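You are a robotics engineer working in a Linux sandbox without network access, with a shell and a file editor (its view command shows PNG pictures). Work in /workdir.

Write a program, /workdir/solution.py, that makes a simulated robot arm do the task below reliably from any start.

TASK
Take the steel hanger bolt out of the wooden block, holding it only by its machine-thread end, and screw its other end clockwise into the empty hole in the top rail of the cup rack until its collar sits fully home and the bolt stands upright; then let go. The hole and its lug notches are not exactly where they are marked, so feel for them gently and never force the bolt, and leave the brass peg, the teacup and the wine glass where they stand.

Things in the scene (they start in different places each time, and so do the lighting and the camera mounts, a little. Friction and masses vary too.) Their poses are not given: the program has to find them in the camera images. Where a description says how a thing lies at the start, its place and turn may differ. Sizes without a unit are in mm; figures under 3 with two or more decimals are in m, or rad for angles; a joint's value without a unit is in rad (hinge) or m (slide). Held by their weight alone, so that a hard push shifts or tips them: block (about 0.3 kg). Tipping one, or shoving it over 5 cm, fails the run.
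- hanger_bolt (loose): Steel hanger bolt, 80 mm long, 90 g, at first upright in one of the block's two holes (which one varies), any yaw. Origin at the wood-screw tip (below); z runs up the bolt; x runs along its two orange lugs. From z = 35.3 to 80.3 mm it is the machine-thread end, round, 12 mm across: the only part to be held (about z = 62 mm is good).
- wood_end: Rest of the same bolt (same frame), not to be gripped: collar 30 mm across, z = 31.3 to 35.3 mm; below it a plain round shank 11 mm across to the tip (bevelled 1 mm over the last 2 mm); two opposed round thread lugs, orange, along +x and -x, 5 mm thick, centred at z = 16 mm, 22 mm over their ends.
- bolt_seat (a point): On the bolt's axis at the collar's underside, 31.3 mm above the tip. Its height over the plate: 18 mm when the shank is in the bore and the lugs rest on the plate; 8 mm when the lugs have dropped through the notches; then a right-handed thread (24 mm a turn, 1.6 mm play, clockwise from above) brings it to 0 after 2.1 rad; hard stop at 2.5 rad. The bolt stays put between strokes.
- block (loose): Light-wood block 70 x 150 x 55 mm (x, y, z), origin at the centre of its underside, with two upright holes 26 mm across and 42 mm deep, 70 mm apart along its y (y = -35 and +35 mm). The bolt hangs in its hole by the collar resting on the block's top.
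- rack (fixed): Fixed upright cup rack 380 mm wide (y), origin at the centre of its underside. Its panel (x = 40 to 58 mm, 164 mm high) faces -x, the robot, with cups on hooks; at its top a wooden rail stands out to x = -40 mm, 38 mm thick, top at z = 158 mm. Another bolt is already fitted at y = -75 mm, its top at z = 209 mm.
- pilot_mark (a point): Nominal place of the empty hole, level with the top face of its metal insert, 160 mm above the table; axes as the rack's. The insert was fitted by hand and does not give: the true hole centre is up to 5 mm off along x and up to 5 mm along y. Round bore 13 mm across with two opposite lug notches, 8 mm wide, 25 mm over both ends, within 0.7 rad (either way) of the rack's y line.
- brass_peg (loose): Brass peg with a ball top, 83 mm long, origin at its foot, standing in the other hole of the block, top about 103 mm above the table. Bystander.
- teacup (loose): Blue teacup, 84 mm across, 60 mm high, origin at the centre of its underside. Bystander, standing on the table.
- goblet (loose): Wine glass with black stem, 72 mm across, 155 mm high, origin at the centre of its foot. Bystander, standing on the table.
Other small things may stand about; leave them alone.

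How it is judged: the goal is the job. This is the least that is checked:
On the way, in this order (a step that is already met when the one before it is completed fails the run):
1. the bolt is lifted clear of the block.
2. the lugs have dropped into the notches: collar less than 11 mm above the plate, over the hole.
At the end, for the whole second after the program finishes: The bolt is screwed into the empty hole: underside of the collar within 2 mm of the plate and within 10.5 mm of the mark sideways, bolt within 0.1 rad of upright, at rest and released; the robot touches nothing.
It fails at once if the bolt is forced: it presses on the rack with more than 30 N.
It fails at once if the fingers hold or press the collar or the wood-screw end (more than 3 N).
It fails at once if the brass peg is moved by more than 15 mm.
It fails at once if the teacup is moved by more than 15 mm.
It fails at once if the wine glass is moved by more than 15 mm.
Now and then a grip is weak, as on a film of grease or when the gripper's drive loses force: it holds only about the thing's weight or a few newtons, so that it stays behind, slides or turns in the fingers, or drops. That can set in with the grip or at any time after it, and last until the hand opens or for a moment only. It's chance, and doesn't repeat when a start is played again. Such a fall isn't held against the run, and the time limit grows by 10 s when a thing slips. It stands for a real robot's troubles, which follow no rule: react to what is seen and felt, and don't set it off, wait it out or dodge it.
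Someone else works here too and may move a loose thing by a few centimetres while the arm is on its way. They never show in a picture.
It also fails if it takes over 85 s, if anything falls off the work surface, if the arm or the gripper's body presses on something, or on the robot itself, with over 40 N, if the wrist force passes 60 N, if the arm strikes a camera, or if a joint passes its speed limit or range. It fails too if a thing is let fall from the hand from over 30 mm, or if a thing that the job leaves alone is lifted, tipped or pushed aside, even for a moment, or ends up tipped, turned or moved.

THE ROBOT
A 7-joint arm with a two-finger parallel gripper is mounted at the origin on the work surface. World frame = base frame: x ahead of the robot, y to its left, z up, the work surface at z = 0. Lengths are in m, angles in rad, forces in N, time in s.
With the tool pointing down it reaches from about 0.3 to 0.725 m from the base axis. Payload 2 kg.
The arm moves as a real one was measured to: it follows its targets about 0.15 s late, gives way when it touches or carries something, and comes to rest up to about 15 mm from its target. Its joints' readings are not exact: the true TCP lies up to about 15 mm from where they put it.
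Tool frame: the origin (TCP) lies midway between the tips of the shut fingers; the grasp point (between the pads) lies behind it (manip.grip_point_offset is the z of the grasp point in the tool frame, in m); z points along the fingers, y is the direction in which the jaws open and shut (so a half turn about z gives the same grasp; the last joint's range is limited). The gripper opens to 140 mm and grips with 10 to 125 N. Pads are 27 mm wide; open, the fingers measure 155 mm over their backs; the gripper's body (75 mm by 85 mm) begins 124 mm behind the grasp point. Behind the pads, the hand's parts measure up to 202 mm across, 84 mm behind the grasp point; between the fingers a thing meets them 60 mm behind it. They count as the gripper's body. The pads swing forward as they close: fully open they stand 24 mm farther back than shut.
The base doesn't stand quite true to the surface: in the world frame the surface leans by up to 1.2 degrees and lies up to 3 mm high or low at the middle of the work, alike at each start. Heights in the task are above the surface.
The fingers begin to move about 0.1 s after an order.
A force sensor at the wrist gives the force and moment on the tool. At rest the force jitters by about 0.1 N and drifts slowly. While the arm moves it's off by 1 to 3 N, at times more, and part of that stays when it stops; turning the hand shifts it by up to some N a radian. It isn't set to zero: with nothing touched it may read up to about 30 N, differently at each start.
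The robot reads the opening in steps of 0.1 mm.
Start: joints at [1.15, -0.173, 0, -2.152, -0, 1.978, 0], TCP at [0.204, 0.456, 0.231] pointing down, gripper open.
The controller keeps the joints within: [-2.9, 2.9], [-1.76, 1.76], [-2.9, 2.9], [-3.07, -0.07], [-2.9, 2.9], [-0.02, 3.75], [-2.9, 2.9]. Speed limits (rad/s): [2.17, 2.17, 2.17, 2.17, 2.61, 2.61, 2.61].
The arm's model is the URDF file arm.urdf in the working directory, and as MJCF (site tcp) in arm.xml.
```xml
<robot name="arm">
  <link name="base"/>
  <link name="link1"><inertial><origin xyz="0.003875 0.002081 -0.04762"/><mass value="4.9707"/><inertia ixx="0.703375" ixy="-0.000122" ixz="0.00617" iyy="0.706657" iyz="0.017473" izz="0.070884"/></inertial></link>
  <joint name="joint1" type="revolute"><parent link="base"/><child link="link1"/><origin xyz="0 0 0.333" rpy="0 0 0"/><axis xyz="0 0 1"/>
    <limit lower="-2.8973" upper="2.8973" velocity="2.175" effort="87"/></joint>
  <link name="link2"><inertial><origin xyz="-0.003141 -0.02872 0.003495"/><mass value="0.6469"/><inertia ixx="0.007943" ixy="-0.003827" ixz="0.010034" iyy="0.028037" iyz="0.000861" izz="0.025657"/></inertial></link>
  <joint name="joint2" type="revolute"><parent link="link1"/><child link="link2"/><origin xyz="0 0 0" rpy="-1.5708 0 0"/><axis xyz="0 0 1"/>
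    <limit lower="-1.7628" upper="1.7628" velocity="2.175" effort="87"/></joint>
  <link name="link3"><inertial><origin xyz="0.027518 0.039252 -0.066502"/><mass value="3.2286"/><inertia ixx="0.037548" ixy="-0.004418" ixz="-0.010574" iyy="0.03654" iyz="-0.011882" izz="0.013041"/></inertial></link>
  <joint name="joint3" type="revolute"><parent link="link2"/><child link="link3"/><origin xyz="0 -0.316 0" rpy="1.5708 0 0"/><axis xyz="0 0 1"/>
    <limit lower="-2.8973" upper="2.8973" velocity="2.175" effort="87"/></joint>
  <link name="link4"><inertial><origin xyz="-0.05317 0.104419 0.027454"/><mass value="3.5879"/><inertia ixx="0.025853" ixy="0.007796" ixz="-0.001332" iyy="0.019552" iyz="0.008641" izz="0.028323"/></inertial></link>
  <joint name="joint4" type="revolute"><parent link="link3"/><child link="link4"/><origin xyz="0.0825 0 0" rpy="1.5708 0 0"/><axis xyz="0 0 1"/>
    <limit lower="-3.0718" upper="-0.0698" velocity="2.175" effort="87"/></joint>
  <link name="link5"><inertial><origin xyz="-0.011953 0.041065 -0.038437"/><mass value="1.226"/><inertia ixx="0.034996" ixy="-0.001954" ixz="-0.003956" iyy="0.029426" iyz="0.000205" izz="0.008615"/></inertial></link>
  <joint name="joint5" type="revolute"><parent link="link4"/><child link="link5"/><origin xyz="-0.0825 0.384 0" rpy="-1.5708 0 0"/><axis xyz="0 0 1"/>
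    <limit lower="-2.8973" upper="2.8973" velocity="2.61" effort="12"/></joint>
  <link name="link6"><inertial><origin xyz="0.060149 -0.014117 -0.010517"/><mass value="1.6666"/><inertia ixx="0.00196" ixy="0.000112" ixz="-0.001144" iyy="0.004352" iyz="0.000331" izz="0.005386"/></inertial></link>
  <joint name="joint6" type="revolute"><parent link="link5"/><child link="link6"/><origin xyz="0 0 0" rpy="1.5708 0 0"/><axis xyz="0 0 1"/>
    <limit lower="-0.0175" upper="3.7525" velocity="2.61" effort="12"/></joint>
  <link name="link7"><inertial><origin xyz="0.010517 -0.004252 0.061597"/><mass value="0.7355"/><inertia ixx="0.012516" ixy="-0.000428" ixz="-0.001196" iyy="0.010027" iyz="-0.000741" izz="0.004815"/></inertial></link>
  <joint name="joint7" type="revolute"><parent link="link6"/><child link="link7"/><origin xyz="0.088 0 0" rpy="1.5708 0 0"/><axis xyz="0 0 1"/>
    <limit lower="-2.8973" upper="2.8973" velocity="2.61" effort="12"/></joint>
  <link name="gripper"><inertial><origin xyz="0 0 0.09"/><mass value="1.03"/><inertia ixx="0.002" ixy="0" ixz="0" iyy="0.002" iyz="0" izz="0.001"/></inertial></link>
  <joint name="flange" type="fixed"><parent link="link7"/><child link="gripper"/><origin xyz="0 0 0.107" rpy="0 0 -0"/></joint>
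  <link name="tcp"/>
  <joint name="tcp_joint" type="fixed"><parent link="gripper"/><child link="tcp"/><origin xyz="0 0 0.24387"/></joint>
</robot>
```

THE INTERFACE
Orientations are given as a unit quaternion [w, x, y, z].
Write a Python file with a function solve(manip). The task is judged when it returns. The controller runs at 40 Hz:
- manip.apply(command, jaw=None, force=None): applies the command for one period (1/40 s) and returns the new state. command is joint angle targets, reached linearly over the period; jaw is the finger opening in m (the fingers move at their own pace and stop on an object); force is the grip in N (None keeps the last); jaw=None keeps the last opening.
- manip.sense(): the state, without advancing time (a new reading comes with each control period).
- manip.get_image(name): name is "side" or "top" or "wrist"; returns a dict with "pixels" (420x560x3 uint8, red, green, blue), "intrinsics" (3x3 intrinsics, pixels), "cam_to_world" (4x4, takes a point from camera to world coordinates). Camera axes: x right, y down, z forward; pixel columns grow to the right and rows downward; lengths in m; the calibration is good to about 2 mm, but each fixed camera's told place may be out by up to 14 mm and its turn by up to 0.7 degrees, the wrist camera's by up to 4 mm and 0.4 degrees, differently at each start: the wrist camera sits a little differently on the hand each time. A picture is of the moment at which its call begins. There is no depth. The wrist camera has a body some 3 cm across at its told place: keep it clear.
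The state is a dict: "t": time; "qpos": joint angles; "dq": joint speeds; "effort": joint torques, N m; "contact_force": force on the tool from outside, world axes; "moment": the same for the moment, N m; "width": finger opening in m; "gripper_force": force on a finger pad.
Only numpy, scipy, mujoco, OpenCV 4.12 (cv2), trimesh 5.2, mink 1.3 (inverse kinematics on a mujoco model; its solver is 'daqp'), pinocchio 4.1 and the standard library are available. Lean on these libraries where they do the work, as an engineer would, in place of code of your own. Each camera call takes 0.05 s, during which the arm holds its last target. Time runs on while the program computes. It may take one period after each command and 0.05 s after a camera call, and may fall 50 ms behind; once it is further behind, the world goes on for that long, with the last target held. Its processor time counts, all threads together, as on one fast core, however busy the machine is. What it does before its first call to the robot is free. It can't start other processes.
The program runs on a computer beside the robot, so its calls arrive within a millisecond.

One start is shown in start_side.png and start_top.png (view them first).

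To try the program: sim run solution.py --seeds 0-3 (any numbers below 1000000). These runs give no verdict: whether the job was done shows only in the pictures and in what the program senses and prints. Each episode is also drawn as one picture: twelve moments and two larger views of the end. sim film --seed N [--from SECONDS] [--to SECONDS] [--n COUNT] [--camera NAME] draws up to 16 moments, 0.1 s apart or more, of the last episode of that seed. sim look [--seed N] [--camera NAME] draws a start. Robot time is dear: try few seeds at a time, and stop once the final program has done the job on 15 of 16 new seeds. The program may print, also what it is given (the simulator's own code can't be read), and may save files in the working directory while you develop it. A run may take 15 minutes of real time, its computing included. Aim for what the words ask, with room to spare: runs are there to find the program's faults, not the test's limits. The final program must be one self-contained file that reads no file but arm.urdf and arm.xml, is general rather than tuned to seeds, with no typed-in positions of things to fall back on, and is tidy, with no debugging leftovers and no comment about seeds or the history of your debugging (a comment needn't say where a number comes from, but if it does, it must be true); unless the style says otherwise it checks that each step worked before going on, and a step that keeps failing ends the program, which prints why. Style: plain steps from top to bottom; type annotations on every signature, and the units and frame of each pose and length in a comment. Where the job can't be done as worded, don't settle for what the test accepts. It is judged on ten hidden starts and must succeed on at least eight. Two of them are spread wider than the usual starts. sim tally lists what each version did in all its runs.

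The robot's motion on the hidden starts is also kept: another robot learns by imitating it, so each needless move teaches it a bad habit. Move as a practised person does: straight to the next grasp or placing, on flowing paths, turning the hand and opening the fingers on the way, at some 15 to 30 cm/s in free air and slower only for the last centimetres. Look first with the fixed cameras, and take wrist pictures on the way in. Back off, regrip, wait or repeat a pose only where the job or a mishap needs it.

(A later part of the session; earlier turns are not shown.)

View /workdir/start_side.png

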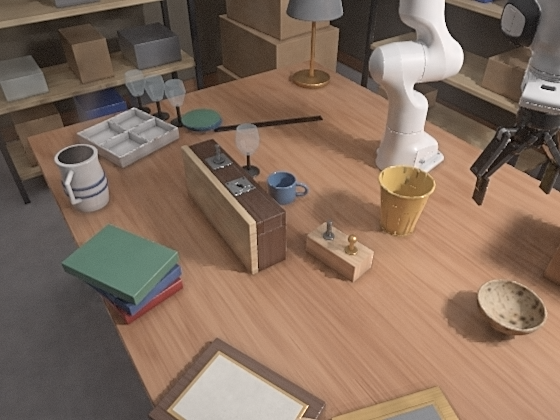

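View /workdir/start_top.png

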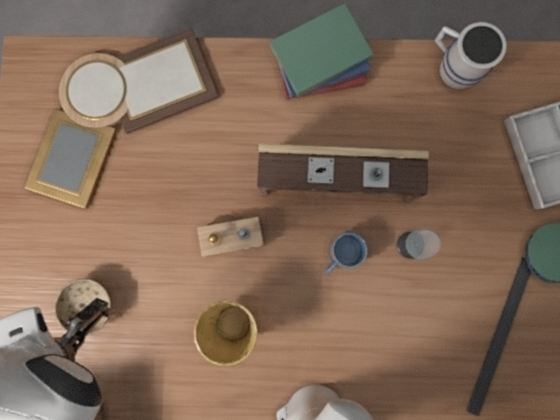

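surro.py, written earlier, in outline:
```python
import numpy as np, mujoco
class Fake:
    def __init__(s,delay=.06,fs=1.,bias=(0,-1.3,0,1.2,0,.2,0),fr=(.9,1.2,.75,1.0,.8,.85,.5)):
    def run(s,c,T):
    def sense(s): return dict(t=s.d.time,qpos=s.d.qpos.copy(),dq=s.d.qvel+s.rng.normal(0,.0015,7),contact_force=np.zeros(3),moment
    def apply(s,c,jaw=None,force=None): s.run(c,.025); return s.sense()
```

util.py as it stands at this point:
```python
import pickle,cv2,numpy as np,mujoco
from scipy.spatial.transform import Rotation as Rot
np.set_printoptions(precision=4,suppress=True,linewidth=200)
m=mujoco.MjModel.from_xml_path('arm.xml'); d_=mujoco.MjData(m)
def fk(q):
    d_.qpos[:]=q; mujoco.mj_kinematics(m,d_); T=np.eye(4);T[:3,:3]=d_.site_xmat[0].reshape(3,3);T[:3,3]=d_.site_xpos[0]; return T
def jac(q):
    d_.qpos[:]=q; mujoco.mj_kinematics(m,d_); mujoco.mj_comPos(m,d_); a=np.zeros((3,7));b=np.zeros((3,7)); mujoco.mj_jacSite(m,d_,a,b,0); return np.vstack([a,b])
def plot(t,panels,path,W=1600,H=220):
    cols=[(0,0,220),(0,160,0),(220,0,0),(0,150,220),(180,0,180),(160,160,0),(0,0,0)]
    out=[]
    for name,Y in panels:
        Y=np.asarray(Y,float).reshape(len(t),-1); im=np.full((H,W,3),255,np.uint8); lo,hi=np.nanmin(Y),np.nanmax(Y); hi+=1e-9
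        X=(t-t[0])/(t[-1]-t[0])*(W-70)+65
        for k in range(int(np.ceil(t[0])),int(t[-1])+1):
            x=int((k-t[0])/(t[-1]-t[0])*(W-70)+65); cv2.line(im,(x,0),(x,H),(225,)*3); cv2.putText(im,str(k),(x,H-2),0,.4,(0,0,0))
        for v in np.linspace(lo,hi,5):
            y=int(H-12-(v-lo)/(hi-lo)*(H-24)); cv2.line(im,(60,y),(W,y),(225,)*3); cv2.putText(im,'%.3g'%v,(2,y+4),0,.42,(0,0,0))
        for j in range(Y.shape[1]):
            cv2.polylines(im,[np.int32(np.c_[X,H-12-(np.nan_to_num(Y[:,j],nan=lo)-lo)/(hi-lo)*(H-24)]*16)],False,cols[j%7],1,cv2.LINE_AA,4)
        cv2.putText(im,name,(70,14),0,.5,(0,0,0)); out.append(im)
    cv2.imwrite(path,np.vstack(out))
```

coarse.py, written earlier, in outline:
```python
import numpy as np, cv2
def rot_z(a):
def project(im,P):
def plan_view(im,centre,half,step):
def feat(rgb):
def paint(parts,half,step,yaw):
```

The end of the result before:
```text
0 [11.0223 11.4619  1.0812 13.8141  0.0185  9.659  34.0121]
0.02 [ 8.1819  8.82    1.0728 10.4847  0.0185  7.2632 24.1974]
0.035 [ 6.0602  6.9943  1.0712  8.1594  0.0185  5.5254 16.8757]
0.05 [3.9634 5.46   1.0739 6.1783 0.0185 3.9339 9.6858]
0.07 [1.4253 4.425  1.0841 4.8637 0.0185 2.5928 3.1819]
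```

```bash
cd /workdir; cat > a3.py <<'E'
from surro import *
from util import *
from scipy.optimize import least_squares
for h in ('9068c','373df'):
  log=pickle.load(open(f'data/ex1_{h}.pkl','rb'))[0]
  def res(p):
        f=Fake(p[0],bias=(0,p[1],0,p[2],0,p[3],p[10]),fr=(p[4],p[5],p[6],p[7],.8,p[8],p[9])); E=[]; tp=log[0][2]['t']-.025; f.d.qpos[:]=log[0][2]['qpos']
        for _,Q,st in log:
            if st['t']-tp>.03: f.run(f.C[-1],st['t']-tp-.025)
            tp=st['t']; E.append(f.apply(Q)['qpos']-st['qpos'])
        return np.array(E).ravel()*1e3
  r=least_squares(res,[.075,-1.3,1.2,.2,.9,1.2,.75,1,.85,.5,.05],diff_step=.02,max_nfev=8,x_scale=[.01]+[.2]*10)
  print(r.x,np.sqrt((r.fun.reshape(-1,7)**2).mean(0)))
E
time python a3.py
```

```text
[ 0.0709 -1.3917  0.9105  0.1255  0.8075  1.2948  0.6504  1.0291  0.8996  0.4546  0.0296] [1.3462 1.9283 0.9866 1.6889 0.0246 1.5591 1.1653]
[ 0.0715 -1.4802  0.9333  0.1472  0.9091  1.3978  0.6939  1.0553  0.8957  0.4457  0.034 ] [1.6102 1.4134 1.625  1.239  0.036  1.5202 1.3523]

real	1m39.963s
user	1m42.204s
sys	0m0.280s
```

```bash
cd /workdir; cat > tune.py <<'E'
from surro import *
from util import *
import mink,sys
from coarse import rot_z
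FR=np.array([.85,1.3,.68,1.03,.8,.9,.45]); BIAS=np.array([0,-1.43,0,.92,0,.14,.03])
def run(P,fs,db,delay,doplot=False):
    kp,ki,lam,v0,fc,pred,ec=P
    f=Fake(delay,fs,BIAS+db,FR); cfg=mink.Configuration(m); ft=mink.FrameTask('tcp','site',1.,1.); pt=mink.PostureTask(m,cost=np.array([0,0,.1,0,0,0,0])+1e-4)
    st=f.sense(); cfg.update(st['qpos']); pt.set_target(st['qpos']); x0=np.r_[fk(st['qpos'])[:3,3],1.15]
    mv=[(0.1,1.6,[.25,-.2,-.06,.5]),(1.2,.6,[.01,.012,0,0]),(1.3,1.2,[0,0,-.09,0]),(1.9,.4,[.002,-.002,0,0]),(3,1.1,[0,0,.18,0]),(3.5,1.8,[.2,-.3,0,-.7]),(5,.5,[-.01,.01,0,0]),(5.1,.9,[0,0,-.04,0]),(5.7,.4,[.0015,.0015,0,0]),(6.1,1.,[0,0,-.018,0]),(7.5,2,[0,0,-.008,-2.2])]
    def ref(t):
        x=x0.copy()
        for a,T,d in mv: u=np.clip((t-a)/T,0,1); x+=np.array(d)*u**3*(10-15*u+6*u*u)
        return x
    def ik(x):
        ft.set_target(mink.SE3.from_rotation_and_translation(mink.SO3.from_matrix(rot_z(x[3])@np.diag([1,-1,-1.])),x[:3]))
        for _ in range(2): cfg.integrate_inplace(mink.solve_ik(cfg,[ft,pt],1.,'daqp',damping=1e-6,limits=[]),1.)
        return cfg.q.copy()
    global TAB
    if 'TAB' not in globals():
        ts=np.arange(0,10.5,.0125); q=np.array([ik(ref(t)) for t in ts]); v=np.gradient(q,ts,axis=0); TAB=(q,v,np.gradient(v,ts,axis=0),np.array([ref(t) for t in ts]))
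    I=np.zeros(7); L=[]; M=np.zeros((7,7))
    while st['t']<10:
        t=st['t']; i=int(round(t/.0125)); j=i+8
        e=TAB[0][i]-st['qpos']; de=TAB[1][i]-st['dq']; ep=e+pred*de
        d_.qpos[:]=st['qpos']; mujoco.mj_forward(m,d_); J=np.zeros((6,7)); mujoco.mj_jac(m,d_,J[:3],J[3:],d_.xpos[-1],m.nbody-1)
        K=np.diag(KQ)+J.T@(KX[:,None]*J); D=np.diag(DQ)+J.T@(DX[:,None]*J); Ma=np.zeros(7); mujoco.mj_mulM(m,d_,Ma,TAB[2][j])
        I+=ki*.025*K@np.clip(e,-ec,ec)
        tau=Ma+D@TAB[1][j]+fc*FR*np.tanh((TAB[1][j]+lam*ep)/v0)+BIAS+I
        st=f.apply(TAB[0][j]+np.linalg.solve(K,tau)+kp*ep); T=fk(st['qpos'])
        L.append(np.r_[st['t'],(T[:3,3]-ref(st['t'])[:3])*1e3,T[:2,2]*1e3,st['dq']-TAB[1][i+2]])
    L=np.array(L); t=L[:,0]; w=((t>2.3)&(t<3))|(t>6.0)
    if doplot: plot(t,[('err',L[:,1:4]),('tilt',L[:,4:6]),('dv',L[:,6:])],'pics/p.png',H=300)
    return np.sqrt((L[w,1:4]**2).mean())+.1*np.sqrt((L[:,1:4]**2).mean())+.03*np.sqrt((L[w,4:6]**2).mean())+30*np.sqrt((L[w,6:12]**2).mean())
def cost(P): return run(P,.75,np.array([0,.5,0,-.3,0,.05,0]),.08)+run(P,1.25,np.array([0,-.5,0,.3,0,-.05,0]),.07)
if __name__=='__main__':
    from multiprocessing import Pool
    P=np.array([.5,2,3,.02,.8,.07,.004]); best=cost(P); print(best); rng=np.random.default_rng(0)
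    with Pool(4) as p:
        for it in range(16):
            C=[P*np.exp(rng.normal(0,.35,7)*[1,1,1,1,.3,.7,1]) for _ in range(12)]; c=p.map(cost,C); k=np.argmin(c)
            if c[k]<best: best,P=c[k],C[k]; print(best,P)
    run(P,1,np.array([0,.4,0,-.3,0,0,0]),.072,True)
E
time OMP_NUM_THREADS=1 python tune.py
```

View /workdir/pics/p.png

```text
1.418166523746973
1.0610243578823044 [0.6936 2.0346 6.0463 0.0214 0.7485 0.0638 0.0027]
1.0053703316948472 [0.4431 1.5853 7.5143 0.0097 0.7795 0.0553 0.0028]
0.9543738658777974 [ 0.7886  2.1855 10.916   0.0099  0.8583  0.0606  0.0035]
0.8877728553019613 [ 0.5922  1.5569 11.3977  0.0079  0.7921  0.0739  0.004 ]
0.8465211048209236 [0.612  1.2163 7.5513 0.0061 0.7639 0.103  0.004 ]
0.8239220707308985 [0.6453 1.8703 7.3836 0.0051 0.7896 0.0888 0.0033]
0.7317142831914282 [0.7712 0.956  5.9917 0.004  0.7343 0.0623 0.0043]
0.7182160886695701 [0.6175 0.9261 5.9812 0.0031 0.7679 0.0748 0.0045]
0.6977164539740968 [0.6868 0.9905 6.5647 0.0019 0.7372 0.0592 0.0048]
0.6201746472139698 [0.7646 1.0876 4.3538 0.0012 0.7611 0.0824 0.0042]
0.6056250817737967 [0.8538 1.2394 2.2108 0.0014 0.7607 0.0545 0.0037]

real	1m6.528s
user	3m39.371s
sys	0m0.509s
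```

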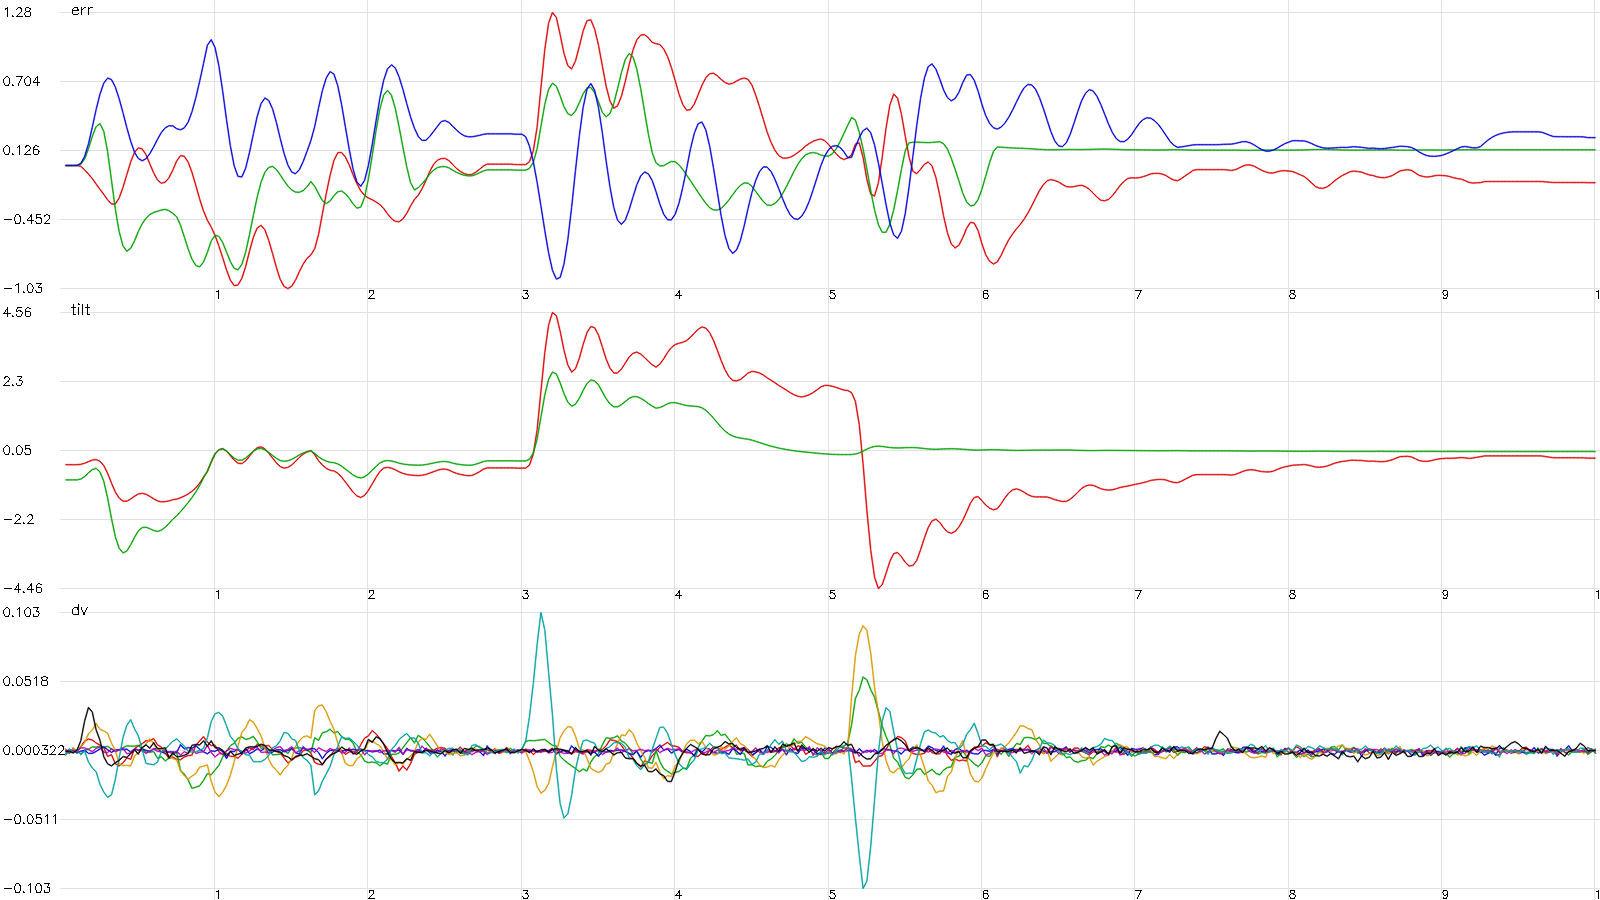

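```bash
cd /workdir; cat > fine.py <<'E'
import numpy as np, cv2
from scipy.spatial.transform import Rotation
from coarse import rot_z, project, plan_view
def polyline(corners,spacing=.003,trim=.002):
    out=[]
    for a,b in zip(corners[:-1],corners[1:]):
        a,b=np.array(a,float),np.array(b,float); L=np.linalg.norm(b-a); d=(b-a)/L
        p=a+np.linspace(trim,L-trim,max(2,int(L/spacing)))[:,None]*d; out.append(np.stack([p,p+1e-3*d],1))
    return np.concatenate(out)
def rectangle(a,b,z=0.,sp=.003): return polyline([(a,b,z),(-a,b,z),(-a,-b,z),(a,-b,z),(a,b,z)],sp)
def circle(r,z,ang):
    f=lambda a:np.c_[r*np.cos(a),r*np.sin(a),np.broadcast_to(z,a.shape)]
    return np.stack([f(ang),f(ang+1e-3)],1)
def fit_edges(feature,outline,start,spread,reaches,floor):
    """feature rises towards the left of the outline's direction as seen"""
    p=np.array(start,float); spread=np.array(spread,float)
    for reach in reaches:
        uv=outline(p); u=uv[:,0]; t=uv[:,1]-u; n=np.c_[t[:,1],-t[:,0]]/np.linalg.norm(t,axis=1)[:,None]
        s=np.arange(-reach-1,reach+1.01,.5); g=(u[:,None]+s[:,None]*n[:,None]).astype(np.float32)
        prof=cv2.remap(feature,g[...,0],g[...,1],cv2.INTER_LINEAR,borderMode=cv2.BORDER_REPLICATE)
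        rise=prof[:,3:]-prof[:,:-3]; ss=(s[3:]+s[:-3])/2
        k=np.argmax(rise[:,1:-1]*np.exp(-.5*(ss[1:-1]/reach)**2),1)+1; i=np.arange(len(k)); a,b,c=rise[i,k-1],rise[i,k],rise[i,k+1]
        off=ss[k]+.5*np.clip(.5*(a-c)/np.minimum(a-2*b+c,-1e-6),-1,1); good=b>floor
        A=np.stack([((outline(p+np.eye(len(p))[j]*spread[j]*1e-3)[:,0]-u)*n).sum(1)*1e3 for j in range(len(p))],1)
        d=np.zeros(len(p))
        for sc in (reach,reach/2,reach/4,reach/6):
            w=good/(1+((off-A@d)/max(sc,.4))**2)**2/.5**2
            d=np.linalg.solve(A.T@(w[:,None]*A)+np.eye(len(p)),A.T@(w*off)-(p-start)/spread)
        p=p+d*spread; r=off-A@d
    fit_edges.dbg=(u+off[:,None]*n,good&(abs(r)<1),r)
    return p,float(np.mean(good&(abs(r)<1)))
def logl(px): return np.log(cv2.GaussianBlur(px.astype(np.float32).mean(2),(0,0),.6)+20)
def blue(px):
    f=cv2.GaussianBlur(px.astype(np.float32),(0,0),.6)+20; return np.log(f[...,2]/f[...,0])
def pads(y=.07,z=-.024,w=.0135,th=.0075):
    a=polyline([(w,y,z-.03),(w,y,z),(-w,y,z),(-w,y+th,z),(-w,y+th,z-.03)],.002,.0015)
    b=(a*[1,-1,1])[:,::-1]
    return np.concatenate([a,b])[:,::-1]
def moved(T,p):
    T=T.copy(); T[:3,3]+=p[:3]; T[:3,:3]=Rotation.from_rotvec(p[3:6]).as_matrix()@T[:3,:3]; return T
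def show(im,uv,box,k=5):
    x0,y0,x1,y1=[int(v) for v in box]; o=cv2.warpAffine(im['pixels'][:,:,::-1],np.array([[k,0,-x0*k],[0,k,-y0*k]],float),((x1-x0)*k,(y1-y0)*k),flags=cv2.INTER_CUBIC)
    for p in uv: cv2.circle(o,(int(round((p[0]-x0)*k)),int(round((p[1]-y0)*k))),1,(0,255,0),-1)
    return o
if __name__=='__main__':
    from util import *; import glob
    R=[];O=[]
    for f in sorted(glob.glob('data/st_*.pkl')):
        d=pickle.load(open(f,'rb')); im=d['wrist']; T=np.linalg.inv(fk(d['s']['qpos']))@im['cam_to_world']
        ol=lambda p:project(dict(im,cam_to_world=moved(T,p)),pads())
        p,q=fit_edges(-logl(im['pixels']),ol,np.zeros(6),[.003]*3+[.004]*3,(12,6,3,2),.08)
        tcp=np.linalg.inv(moved(T,p))@[0,0,0,1]-np.linalg.inv(T)@[0,0,0,1]
        print(f[8:13],p*1e3,q,fit_edges.dbg[2].std(),tcp[:3]*1e3); R.append(p*1e3)
        O.append(np.hstack([show(im,ol(p)[:,0],(160,235,220,320)),show(im,ol(p)[:,0],(395,235,455,320))]))
    print(np.mean(R,0),np.std(R,0)); cv2.imwrite('pics/z.png',np.vstack([np.hstack(O[:3]),np.hstack(O[3:6])]))
E
python fine.py
```

View /workdir/pics/z.png

```text
0793b [-7.2197  1.228  -7.2647  1.1212 -2.035   1.3663] 0.42391304347826086 1.1977786230805767 [1.0799 5.6925 8.7655]
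1236d [-5.2366 -2.2159  4.5131 -0.0069 -2.4491 -2.0764] 0.22826086956521738 1.1756613423660687 [-2.3945  6.7824 -3.1632]
13d76 [ -7.5877   3.8004 -11.7107   1.233   -1.0843   3.3199] 0.34782608695652173 1.4527644912836415 [ 3.7927  4.6899 13.1937]
1b4df [-4.5595  1.0572 -5.3999  0.9522 -1.0434  3.3494] 0.34782608695652173 1.3046174670754378 [1.1222 3.295  6.3269]
1d379 [-4.7185 -3.9177  0.      1.2556 -1.5128 -1.2535] 0.07608695652173914 1.3350022599379288 [-4.3108  4.9438  1.1241]
373df [-6.427   0.9789  7.5866 -0.6119 -3.4949 -0.8301] 0.10869565217391304 9.041024777462203 [ 1.0419  8.9163 -5.8996]
44ac7 [-8.2307  3.7082 -8.5051  1.3063 -1.5482  2.4436] 0.358695652173913 1.3417181078456293 [ 3.6135  6.2259 10.2337]
521f5 [-6.5227  0.3879 -0.4461 -0.4918 -2.1984 -1.9167] 0.2391304347826087 1.1933491163735968 [0.3237 6.7703 1.9641]
58212 [-0.1013 -7.3996 -2.4081  3.0211  0.3158 -1.0598] 0.10869565217391304 1.5174845884415502 [-8.1737 -0.5687  2.38  ]
582aa [-7.7831  0.0083 -1.2874 -0.769  -2.9229 -2.7075] 0.34782608695652173 1.3051396628962306 [-0.0692  7.9739  3.0613]
606f1 [-5.4362  4.4036 -2.9916 -0.6021 -1.0618  1.3343] 0.391304347826087 1.2583446896374633 [4.6518 4.7717 4.1899]
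62998 [-9.4991  1.2869 -7.7817  1.4919 -1.0306  1.5154] 0.32608695652173914 1.399558583812941 [1.0674 7.5258 9.8593]
63531 [-0.9297 -4.079   7.8132  2.0594 -2.206  -0.6581] 0.25 1.2369770721943603 [-4.5717  3.3258 -7.3905]
6d11e [-2.527  -6.4055  2.7706  2.5959 -1.5557 -1.2009] 0.13043478260869565 1.5585610276034856 [-7.0803  3.4982 -2.0949]
8287b [-9.6601  2.5784 -5.559  -1.4484 -2.605  -1.2203] 0.32608695652173914 1.2360947754628233 [2.7876 8.6672 7.6563]
860e3 [-9.227  -0.2956 -0.3087 -0.0144 -2.4767 -2.2602] 0.3695652173913043 1.1095743908467908 [-0.5056  9.4949  2.4858]
9068c [-10.0635   1.0268  -7.0271   1.2546  -2.2676   0.5418] 0.358695652173913 1.2653011253571411 [0.7746 8.5788 9.2236]
acf0d [-11.8052   3.0623  -6.2395  -0.8855  -3.0734  -0.3812] 0.29347826086956524 1.2215728845769709 [ 3.2176 10.6821  8.8266]
b74d2 [-7.5063  2.4163  2.0492  6.896  -2.6018 13.3583] 0.4891304347826087 1.0813062170635441 [ 2.0866  8.1479 -0.17  ]
b99db [-6.9109  1.1561  2.8014 -1.3248 -2.8821 -0.5713] 0.34782608695652173 1.1467529414862299 [ 1.3972  8.0826 -1.1311]
[-6.5976  0.1393 -1.9698  0.8516 -1.9867  0.5547] [2.9328 3.2374 5.3337 1.8726 0.8916 3.4233]
```

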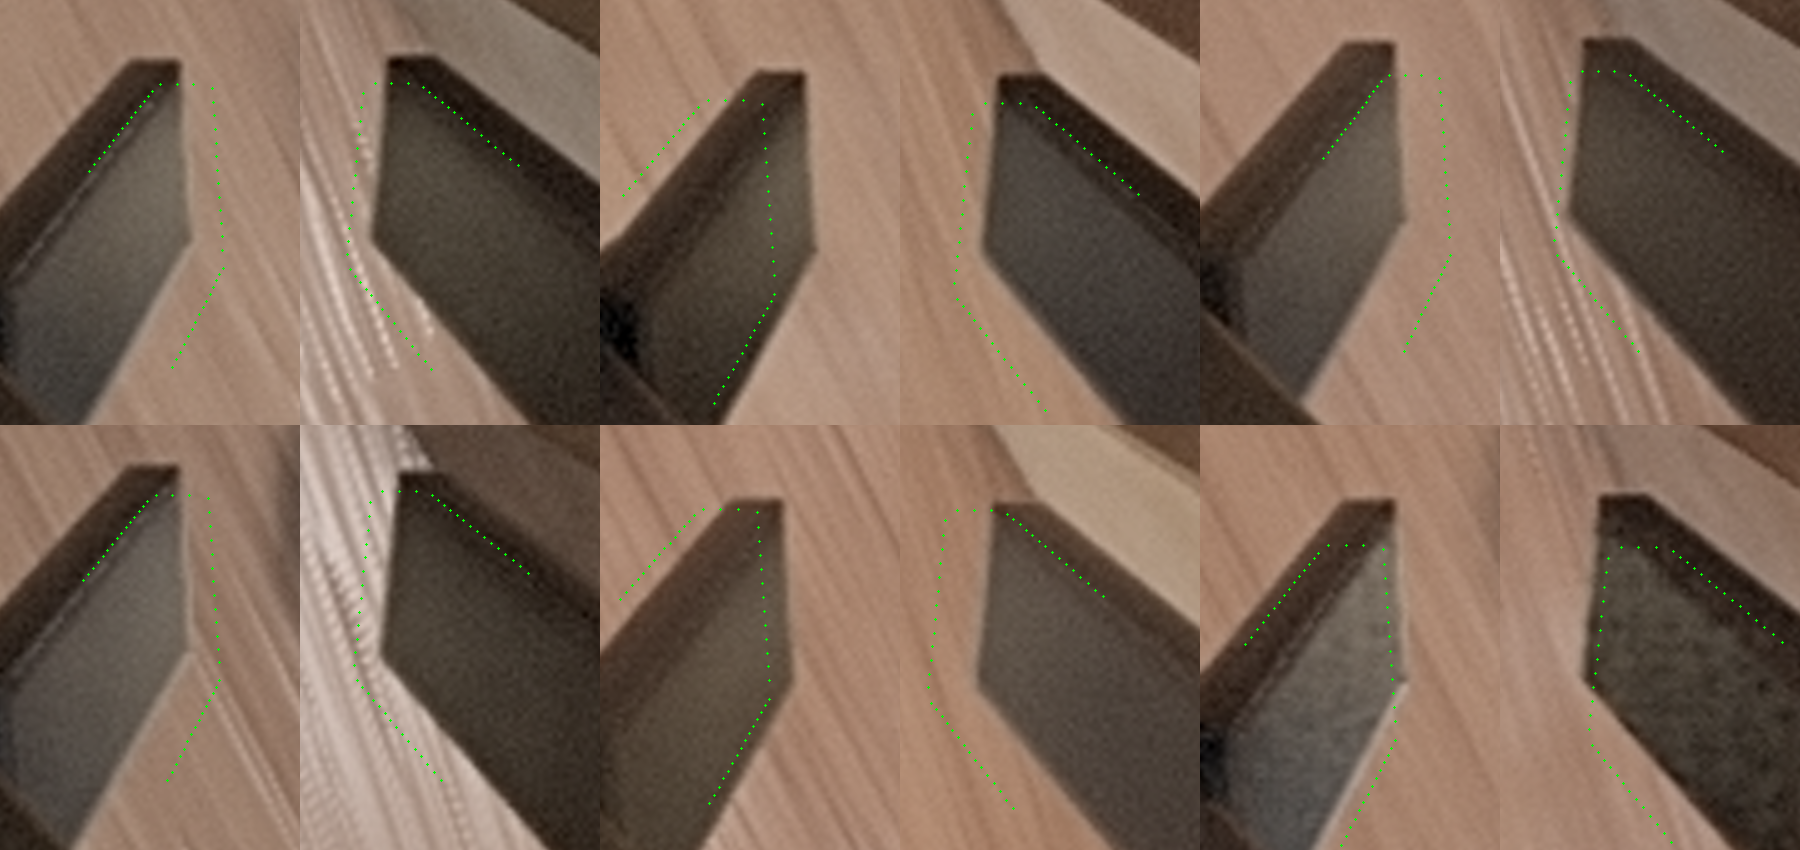

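```bash
cd /workdir; sed -i 's/return np.concatenate(\[a,b\])\[:,::-1\]/return np.concatenate([a,b])/' fine.py; python fine.py; cp pics/z.png pics/z1.png
cat > a4.py <<'E'
from fine import *; from util import *
O=[]
for h in ('373df','9068c'):
    log,ims,top,bolt,hole=pickle.load(open(f'data/ex1_{h}.pkl','rb'))
    from coarse import *
    b=match(top,BLOCK,.085,(.45,.05,.055),.45,.005,np.arange(0,6.28,.2)); r=match(top,RACK,.15,(.5,0,.16),.4,.006,np.arange(-.9,.91,.1))
    for n,s,im in ims[1:]:
        if n[0]=='b':
            c=match(im,BLOCK,.085,b[1],.04,.002,b[2]+np.arange(-.2,.21,.1))
            ol=lambda p:project(im,rectangle(.035,.075)@rot_z(p[3]).T+p[:3])
            p,q=fit_edges(logl(im['pixels']),ol,np.r_[c[1],c[2]],[.01,.01,.02,.1],(8,4,2,2),.04); uv=ol(p)[:,0]
            s0=p[:3]+rot_z(p[3])@[0,.035,0]
            ang=np.linspace(0,6.28,40)
            v=im['cam_to_world'][:3,3]-s0; z=np.where(np.cos(ang-np.arctan2(v[1],v[0]))>0,0,.004)
            o2=lambda x:project(im,circle(.015+x[2],z,ang)+s0+[x[0],x[1],0])
            x,q2=fit_edges(blue(im['pixels']),o2,np.zeros(3),[.003,.003,.001],(6,3,2),.04); uv=np.r_[uv,o2(x)[:,0]]
            print(n,'%.2f'%c[0],p,q,'bolt',s0,x*1e3,q2)
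        else:
            c=match(im,RACK,.06,r[1],.04,.002,r[2]+np.arange(-.1,.11,.1))
            ol=lambda p:project(im,rectangle(.03,.03,0,.002)@rot_z(p[3]).T+p[:3])
            p,q=fit_edges(logl(im['pixels']),ol,np.r_[c[1],c[2]],[.01,.01,.02,.1],(8,4,2,2),.04); uv=ol(p)[:,0]
            print(n,'%.2f'%c[0],p,q)
        c=project(im,p[:3]); O.append(show(im,uv,(c[0]-55,c[1]-80,c[0]+55,c[1]+80),3) if n[0]=='b' else show(im,uv,(c[0]-55,c[1]-80,c[0]+55,c[1]+80),3))
O=[cv2.resize(o,(330,480)) for o in O]
cv2.imwrite('pics/z.png',np.vstack([np.hstack(O[:6]),np.hstack(O[6:])]))
E
python a4.py
```

View /workdir/pics/z1.png

View /workdir/pics/z.png

```text
0793b [-1.4075 -0.348   3.5645  1.3981 -1.5203  3.8129] 0.6086956521739131 1.2225340660895498 [-0.3336  2.5369 -3.1459]
1236d [-4.2567  1.8181  1.0754 -2.0377 -1.7969 -1.0017] 0.5978260869565217 1.2362592236484984 [ 2.1844  4.8421 -0.0774]
13d76 [-0.4719  0.5745 -0.4659  1.3587 -0.4335  4.3439] 0.6304347826086957 1.2393024816299092 [0.6286 0.3765 0.5611]
1b4df [ 0.9499 -0.2081  5.3714 -1.7731 -0.4463 -2.8596] 0.5869565217391305 1.2311457726503625 [-0.0474  0.5472 -5.4666]
1d379 [-3.1932 -0.0612  4.5106 -1.3858 -1.5362 -1.1245] 0.6195652173913043 1.1729056916641394 [ 0.1496  4.5825 -3.65  ]
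373df [-3.3042  1.4523  3.5565  2.2945 -1.9193  4.7811] 0.6086956521739131 1.253565213317953 [ 1.3589  4.4424 -2.6746]
44ac7 [-1.0403  0.5471  4.1374  1.1975 -1.343   2.1951] 0.6086956521739131 1.2279549840196466 [ 0.4708  2.3008 -3.7816]
521f5 [-1.1814  2.49    4.2753 -2.0553 -0.0743 -0.1368] 0.6195652173913043 1.1740123653017702 [ 2.9341  2.2234 -3.8879]
58212 [-0.8913  2.1076  3.3668 -1.1191 -0.7558  0.4771] 0.6086956521739131 1.1733802401797842 [ 2.3973  1.8646 -3.0831]
582aa [-0.6278 -2.9225  4.855   0.9396 -2.0444  0.153 ] 0.6195652173913043 1.1277027355820697 [-3.1112  2.2703 -4.6008]
606f1 [ 1.5349  1.2736  1.0332 -2.1813 -0.367  -1.5854] 0.6195652173913043 1.2347308089142401 [ 1.6336 -1.1138 -1.4132]
62998 [-1.9817 -1.5513  2.1459 -2.0793 -0.5561 -4.0446] 0.6086956521739131 1.2170534068765833 [-1.4302  2.6371 -1.6247]
63531 [-0.1088 -0.0584  5.195   0.3051 -0.4627  1.5796] 0.6195652173913043 1.1922047620956582 [ 0.0104  1.4638 -5.023 ]
6d11e [-4.0078  1.0338  1.948  -2.2704 -1.5467 -2.0687] 0.6086956521739131 1.2515586605579183 [ 1.3588  4.7703 -0.9762]
8287b [-3.4102  0.8852  5.0366 -1.5779 -1.9028 -1.073 ] 0.6086956521739131 1.2285758426594646 [ 1.1417  5.0084 -4.1213]
860e3 [-3.4025 -1.8315  0.4086  2.0146 -1.058   2.4387] 0.6086956521739131 1.2146221745084225 [-2.0742  3.6132  0.4237]
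9068c [-2.7314 -1.8653  3.2354  1.4918 -1.3206  1.7352] 0.6086956521739131 1.2295997165988475 [-2.045   3.725  -2.4933]
acf0d [-2.7531  1.2173  2.9229  0.1809 -1.3053  1.936 ] 0.6195652173913043 1.1838577640163999 [ 1.3439  3.6625 -2.1986]
b74d2 [-1.9371  1.1704  6.359  -1.2995 -1.1173  0.1066] 0.5978260869565217 1.2128896873218669 [ 1.4677  3.7006 -5.7402]
b99db [-2.2286 -0.6899  3.6695 -0.4889 -0.8052 -1.501 ] 0.6086956521739131 1.2517788808641261 [-0.7067  3.2714 -3.0355]
[-1.8225  0.2517  3.3101 -0.3544 -1.1156  0.4082] [1.5636 1.4173 1.7607 1.5593 0.582  2.3477]
b1 0.54 [0.4057 0.1683 0.0627 3.3798] 0.8561643835616438 bolt [0.414  0.1343 0.0627] [-0.5124  1.0173 -0.71  ] 0.85
b2 0.51 [0.4048 0.1702 0.0622 3.3822] 0.8493150684931506 bolt [0.4131 0.1362 0.0622] [-0.5176  1.1509 -0.4979] 0.875
b3 0.50 [0.4043 0.171  0.0621 3.3842] 0.7945205479452054 bolt [0.4127 0.1371 0.0621] [-0.1664  0.9808 -0.697 ] 0.85
h1 0.79 [ 0.6648 -0.1387  0.1493 -0.2714] 0.95
h2 0.73 [ 0.6648 -0.1372  0.1515 -0.27  ] 0.9
h3 0.49 [ 0.676  -0.146   0.1514 -0.2586] 0.8083333333333333
b1 0.72 [0.328  0.2909 0.0667 0.5563] 1.0 bolt [0.3095 0.3206 0.0667] [ 0.4201 -0.0043 -0.908 ] 0.95
b2 0.71 [0.3265 0.2925 0.0659 0.5594] 1.0 bolt [0.3079 0.3221 0.0659] [-0.3224  0.0196 -0.643 ] 0.85
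b3 0.70 [0.3259 0.2932 0.0657 0.5596] 0.9863013698630136 bolt [0.3073 0.3228 0.0657] [ 0.0738  0.495  -0.5882] 0.7
h1 0.79 [0.656  0.1115 0.1455 0.2007] 1.0
h2 0.78 [0.6556 0.113  0.148  0.2027] 1.0
h3 0.29 [0.6652 0.1031 0.1483 0.207 ] 0.8166666666666667
```

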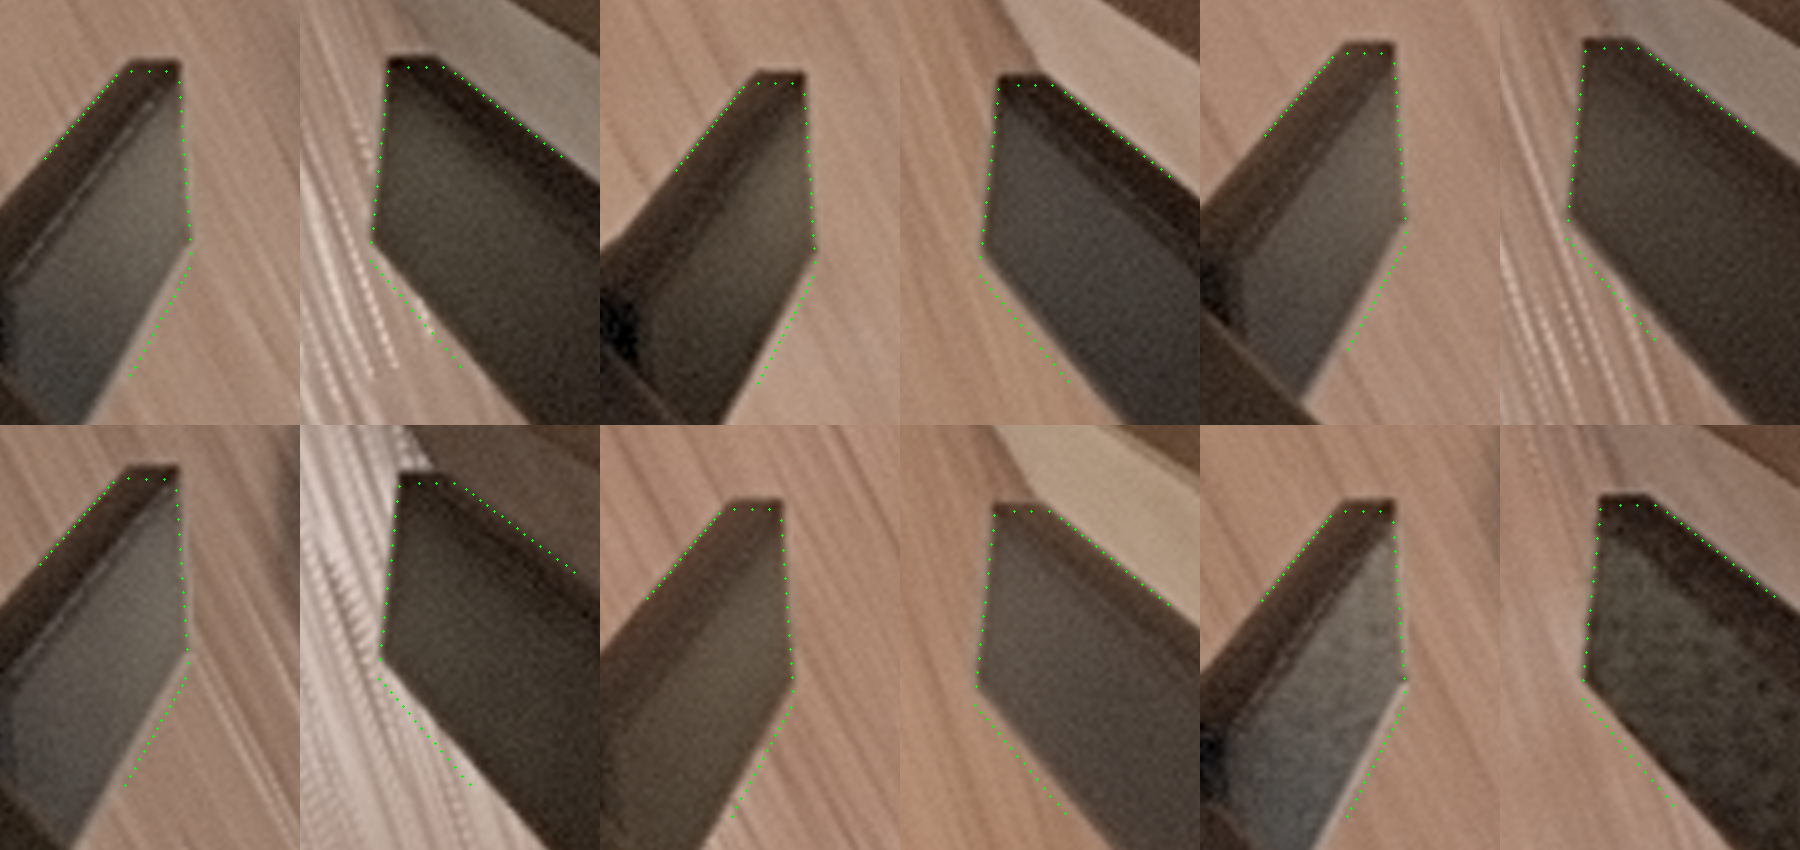

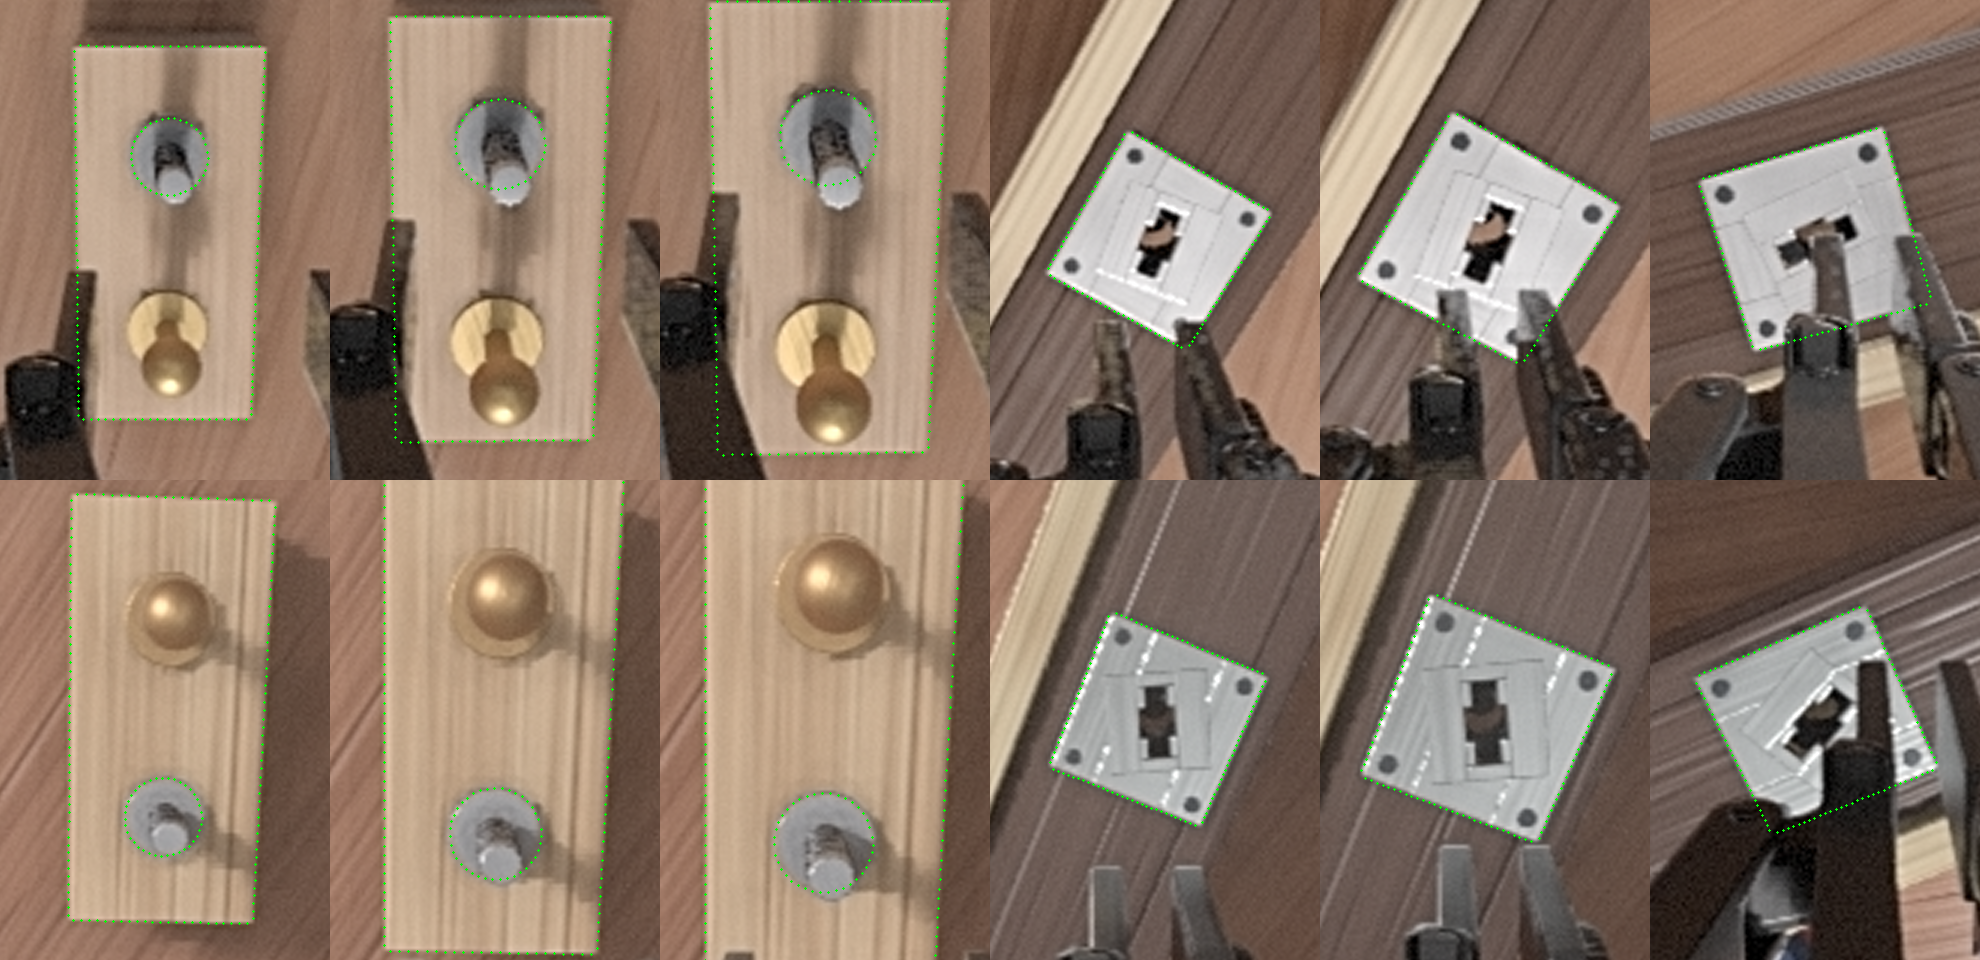

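```bash
cd /workdir; cat > a5.py <<'E'
from fine import *; from util import *; import glob
def lin(px): return cv2.GaussianBlur(px.astype(np.float32).mean(2),(0,0),.6)/100
R=[]
def pads2(p,y=.07,z=-.024,w=.0135,th=.0075):
    w+=p[0]; th+=p[1]; k=p[2]
    a=polyline([(w,y,z-.03),(w,y,z),(-w,y,z),(-w,y+th,z),(-w,y+th,z-.03)],.002,.0015) if 0 else None
    base=pads(); o=base.copy()
    o[...,0]*=w/.0135; ay=abs(base[...,1]); o[...,1]=np.sign(base[...,1])*(y+(ay-y)*th/.0075+k*(z-base[...,2])); return o
for f in sorted(glob.glob('data/st_*.pkl')):
    d=pickle.load(open(f,'rb')); im=d['wrist']; T=np.linalg.inv(fk(d['s']['qpos']))@im['cam_to_world']
    ol=lambda p:project(dict(im,cam_to_world=moved(T,p)),pads2(p[6:]))
    p,q=fit_edges(-lin(im['pixels']),ol,np.zeros(9),[.004]*3+[.004]*3+[.002,.002,.1],(12,6,4,3,2),.05)
    tcp=np.linalg.inv(moved(T,p))@[0,0,-.024,1]-np.linalg.inv(T)@[0,0,-.024,1]
    print(f[8:13],p*1e3,'%.2f %.2f'%(q,fit_edges.dbg[2].std()),tcp[:3]*1e3); R.append(p*1e3)
print(np.mean(R,0),np.std(R,0))
# straightness of the rack's long edge
for h,i,a,b in (('373df',5,(400,4),(190,312)),('9068c',5,(296,4),(184,305))):
    im=pickle.load(open(f'data/ex1_{h}.pkl','rb'))[1][i][2]
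    a=np.array(a,float);b=np.array(b,float); cv2.imwrite(f'pics/w_{h}.png',cv2.resize(im['pixels'][:,:,::-1],None,fx=2,fy=2))
    g=cv2.cvtColor(im['pixels'],cv2.COLOR_RGB2GRAY); e=cv2.Canny(g,60,120); ls=cv2.createLineSegmentDetector().detect(g)[0][:,0]
    L=np.hypot(ls[:,2]-ls[:,0],ls[:,3]-ls[:,1])
    for l in ls[np.argsort(-L)[:4]]:
        pp=polyline([np.r_[l[:2],0],np.r_[l[2:],0]],5,3)[...,:2]
        for sg in (1,-1):
            _,q=fit_edges(sg*lin(im['pixels']),lambda p:pp+p[0]*0,[0.],[1.],(2,),.05)
            if q>.7: r=fit_edges.dbg[2]; x=np.linspace(-1,1,len(r)); print(l,np.polyfit(x,r,2))
E
python a5.py
```

```text
0793b [ 0.6412 -0.741   3.4459 -0.4783 -0.288   2.035  -0.6609 -1.5646  2.8861] 1.00 0.20 [-0.4768  0.2581 -3.521 ]
1236d [-2.3003  1.7387  0.7529 -3.0079 -0.6919 -2.4805 -0.768  -1.1018 -4.2575] 1.00 0.17 [ 2.1277  2.6157 -0.2245]
13d76 [ 1.6862  0.5931 -0.7242  0.7064 -0.2005  1.8185 -0.8068 -1.2339 -4.3531] 1.00 0.14 [ 0.5979 -1.799   0.287 ]
1b4df [ 3.1655 -0.5274  4.9457 -3.6487  0.1399 -5.1718 -0.845  -1.548  -1.4695] 1.00 0.23 [-0.2184 -1.7998 -5.6   ]
1d379 [-1.392   0.0378  4.2249 -1.8886 -0.9874 -3.1328 -0.7654 -0.8826 -5.8437] 1.00 0.15 [ 0.1485  2.6457 -3.8028]
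373df [-1.1996  1.2312  3.5372  1.0642 -0.8635  2.4592 -0.6308 -1.5914  4.861 ] 1.00 0.20 [ 1.2307  2.1708 -3.155 ]
44ac7 [ 1.0946  0.1183  3.8994 -1.2648 -0.4035  0.0893 -0.7864 -1.4124  0.5126] 1.00 0.17 [ 0.3782 -0.0158 -4.0795]
521f5 [ 0.7459  2.8281  3.8332 -1.752  -0.2309 -3.0665 -0.7022 -0.8948 -6.9133] 1.00 0.22 [ 2.9258  0.3266 -3.9197]
58212 [ 0.8871  2.1024  3.0574 -1.9466 -0.1454 -1.2219 -0.7182 -0.9225 -5.721 ] 1.00 0.15 [ 2.3899 -0.0504 -3.2103]
582aa [ 0.8821 -2.7436  4.6587  0.9457 -0.6787 -1.2124 -0.7742 -0.7758 -4.7517] 1.00 0.20 [-3.0221  0.4402 -4.7428]
606f1 [  3.5744   1.4624   0.6836  -2.3448   0.4024  -3.5457  -0.8131  -1.0916 -10.2808] 1.00 0.23 [ 1.6531 -3.317  -1.5497]
62998 [ 0.0123 -1.6395  1.7402 -2.8965 -0.101  -5.393  -0.7875 -1.0658 -6.4748] 1.00 0.12 [-1.5076  0.5144 -1.7145]
63531 [ 1.8508  0.2092  4.8974  0.3202 -0.4177 -0.9795 -0.7566 -0.9148 -7.8872] 1.00 0.28 [ 0.0738 -0.4925 -5.2061]
6d11e [-1.8953  0.7122  1.5805 -4.2924 -0.6037 -4.2592 -0.7806 -1.2087 -5.4601] 1.00 0.15 [ 1.2055  2.4357 -1.1349]
8287b [-1.4988  1.1354  4.7489 -1.6228 -1.0245 -3.6006 -0.7459 -1.0202 -5.0467] 1.00 0.18 [ 1.1539  2.8953 -4.2801]
860e3 [-1.371  -2.2247  0.0795 -0.0218 -0.4138  0.7311 -0.775  -1.3066  2.749 ] 1.00 0.19 [-2.1598  1.4278  0.2411]
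9068c [-0.853  -1.995   2.9311  0.1293 -0.7012  0.3303 -0.8219 -0.9164 -6.1649] 1.00 0.17 [-1.9905  1.6892 -2.6567]
acf0d [ -0.734    1.2849   2.6325  -0.6469  -0.9028  -0.4426  -0.7894  -0.9255 -12.0468] 1.00 0.20 [ 1.3781  1.5582 -2.4079]
b74d2 [ 0.8283  1.3116  6.2323 -1.4383 -0.2845 -1.6623 -1.0852 -1.4691 -8.9244] 0.98 0.38 [ 1.4614  0.8172 -6.2684]
b99db [-0.1629 -1.0946  3.5418 -2.5654 -0.1045 -3.466  -0.5831 -1.699   8.1896] 1.00 0.26 [-0.8731  1.1037 -3.4205]
[ 0.1981  0.19    3.035  -1.3325 -0.4251 -1.6086 -0.7698 -1.1773 -3.8199] [1.5871 1.502  1.7884 1.5127 0.3713 2.304  0.0965 0.2771 5.096 ]
[198.0107 325.5615 378.7784   0.2934] [ 0.0148 -0.0597 -0.2847]
[349.4371  -0.6702 198.819  282.8296] [ 0.8141  0.4179 -0.4763]
[458.6937  65.1847 332.7979 259.9715] [-0.0161 -0.0459  0.1916]
[295.222  116.0835 189.5402 311.2877] [ 0.0293  0.0406 -0.0306]
[198.9996 314.2347 316.4207  -0.0118] [ 0.2524  0.4012 -0.058 ]
[290.4993   0.1309 231.8023 163.5479] [0.0327 0.0869 0.3052]
[319.942   17.0904 262.0644 169.447 ] [-0.5496  0.1365  0.6291]
[126.8377 360.7387 141.8488 200.6225] [ 0.1953  0.0829 -0.1749]
```

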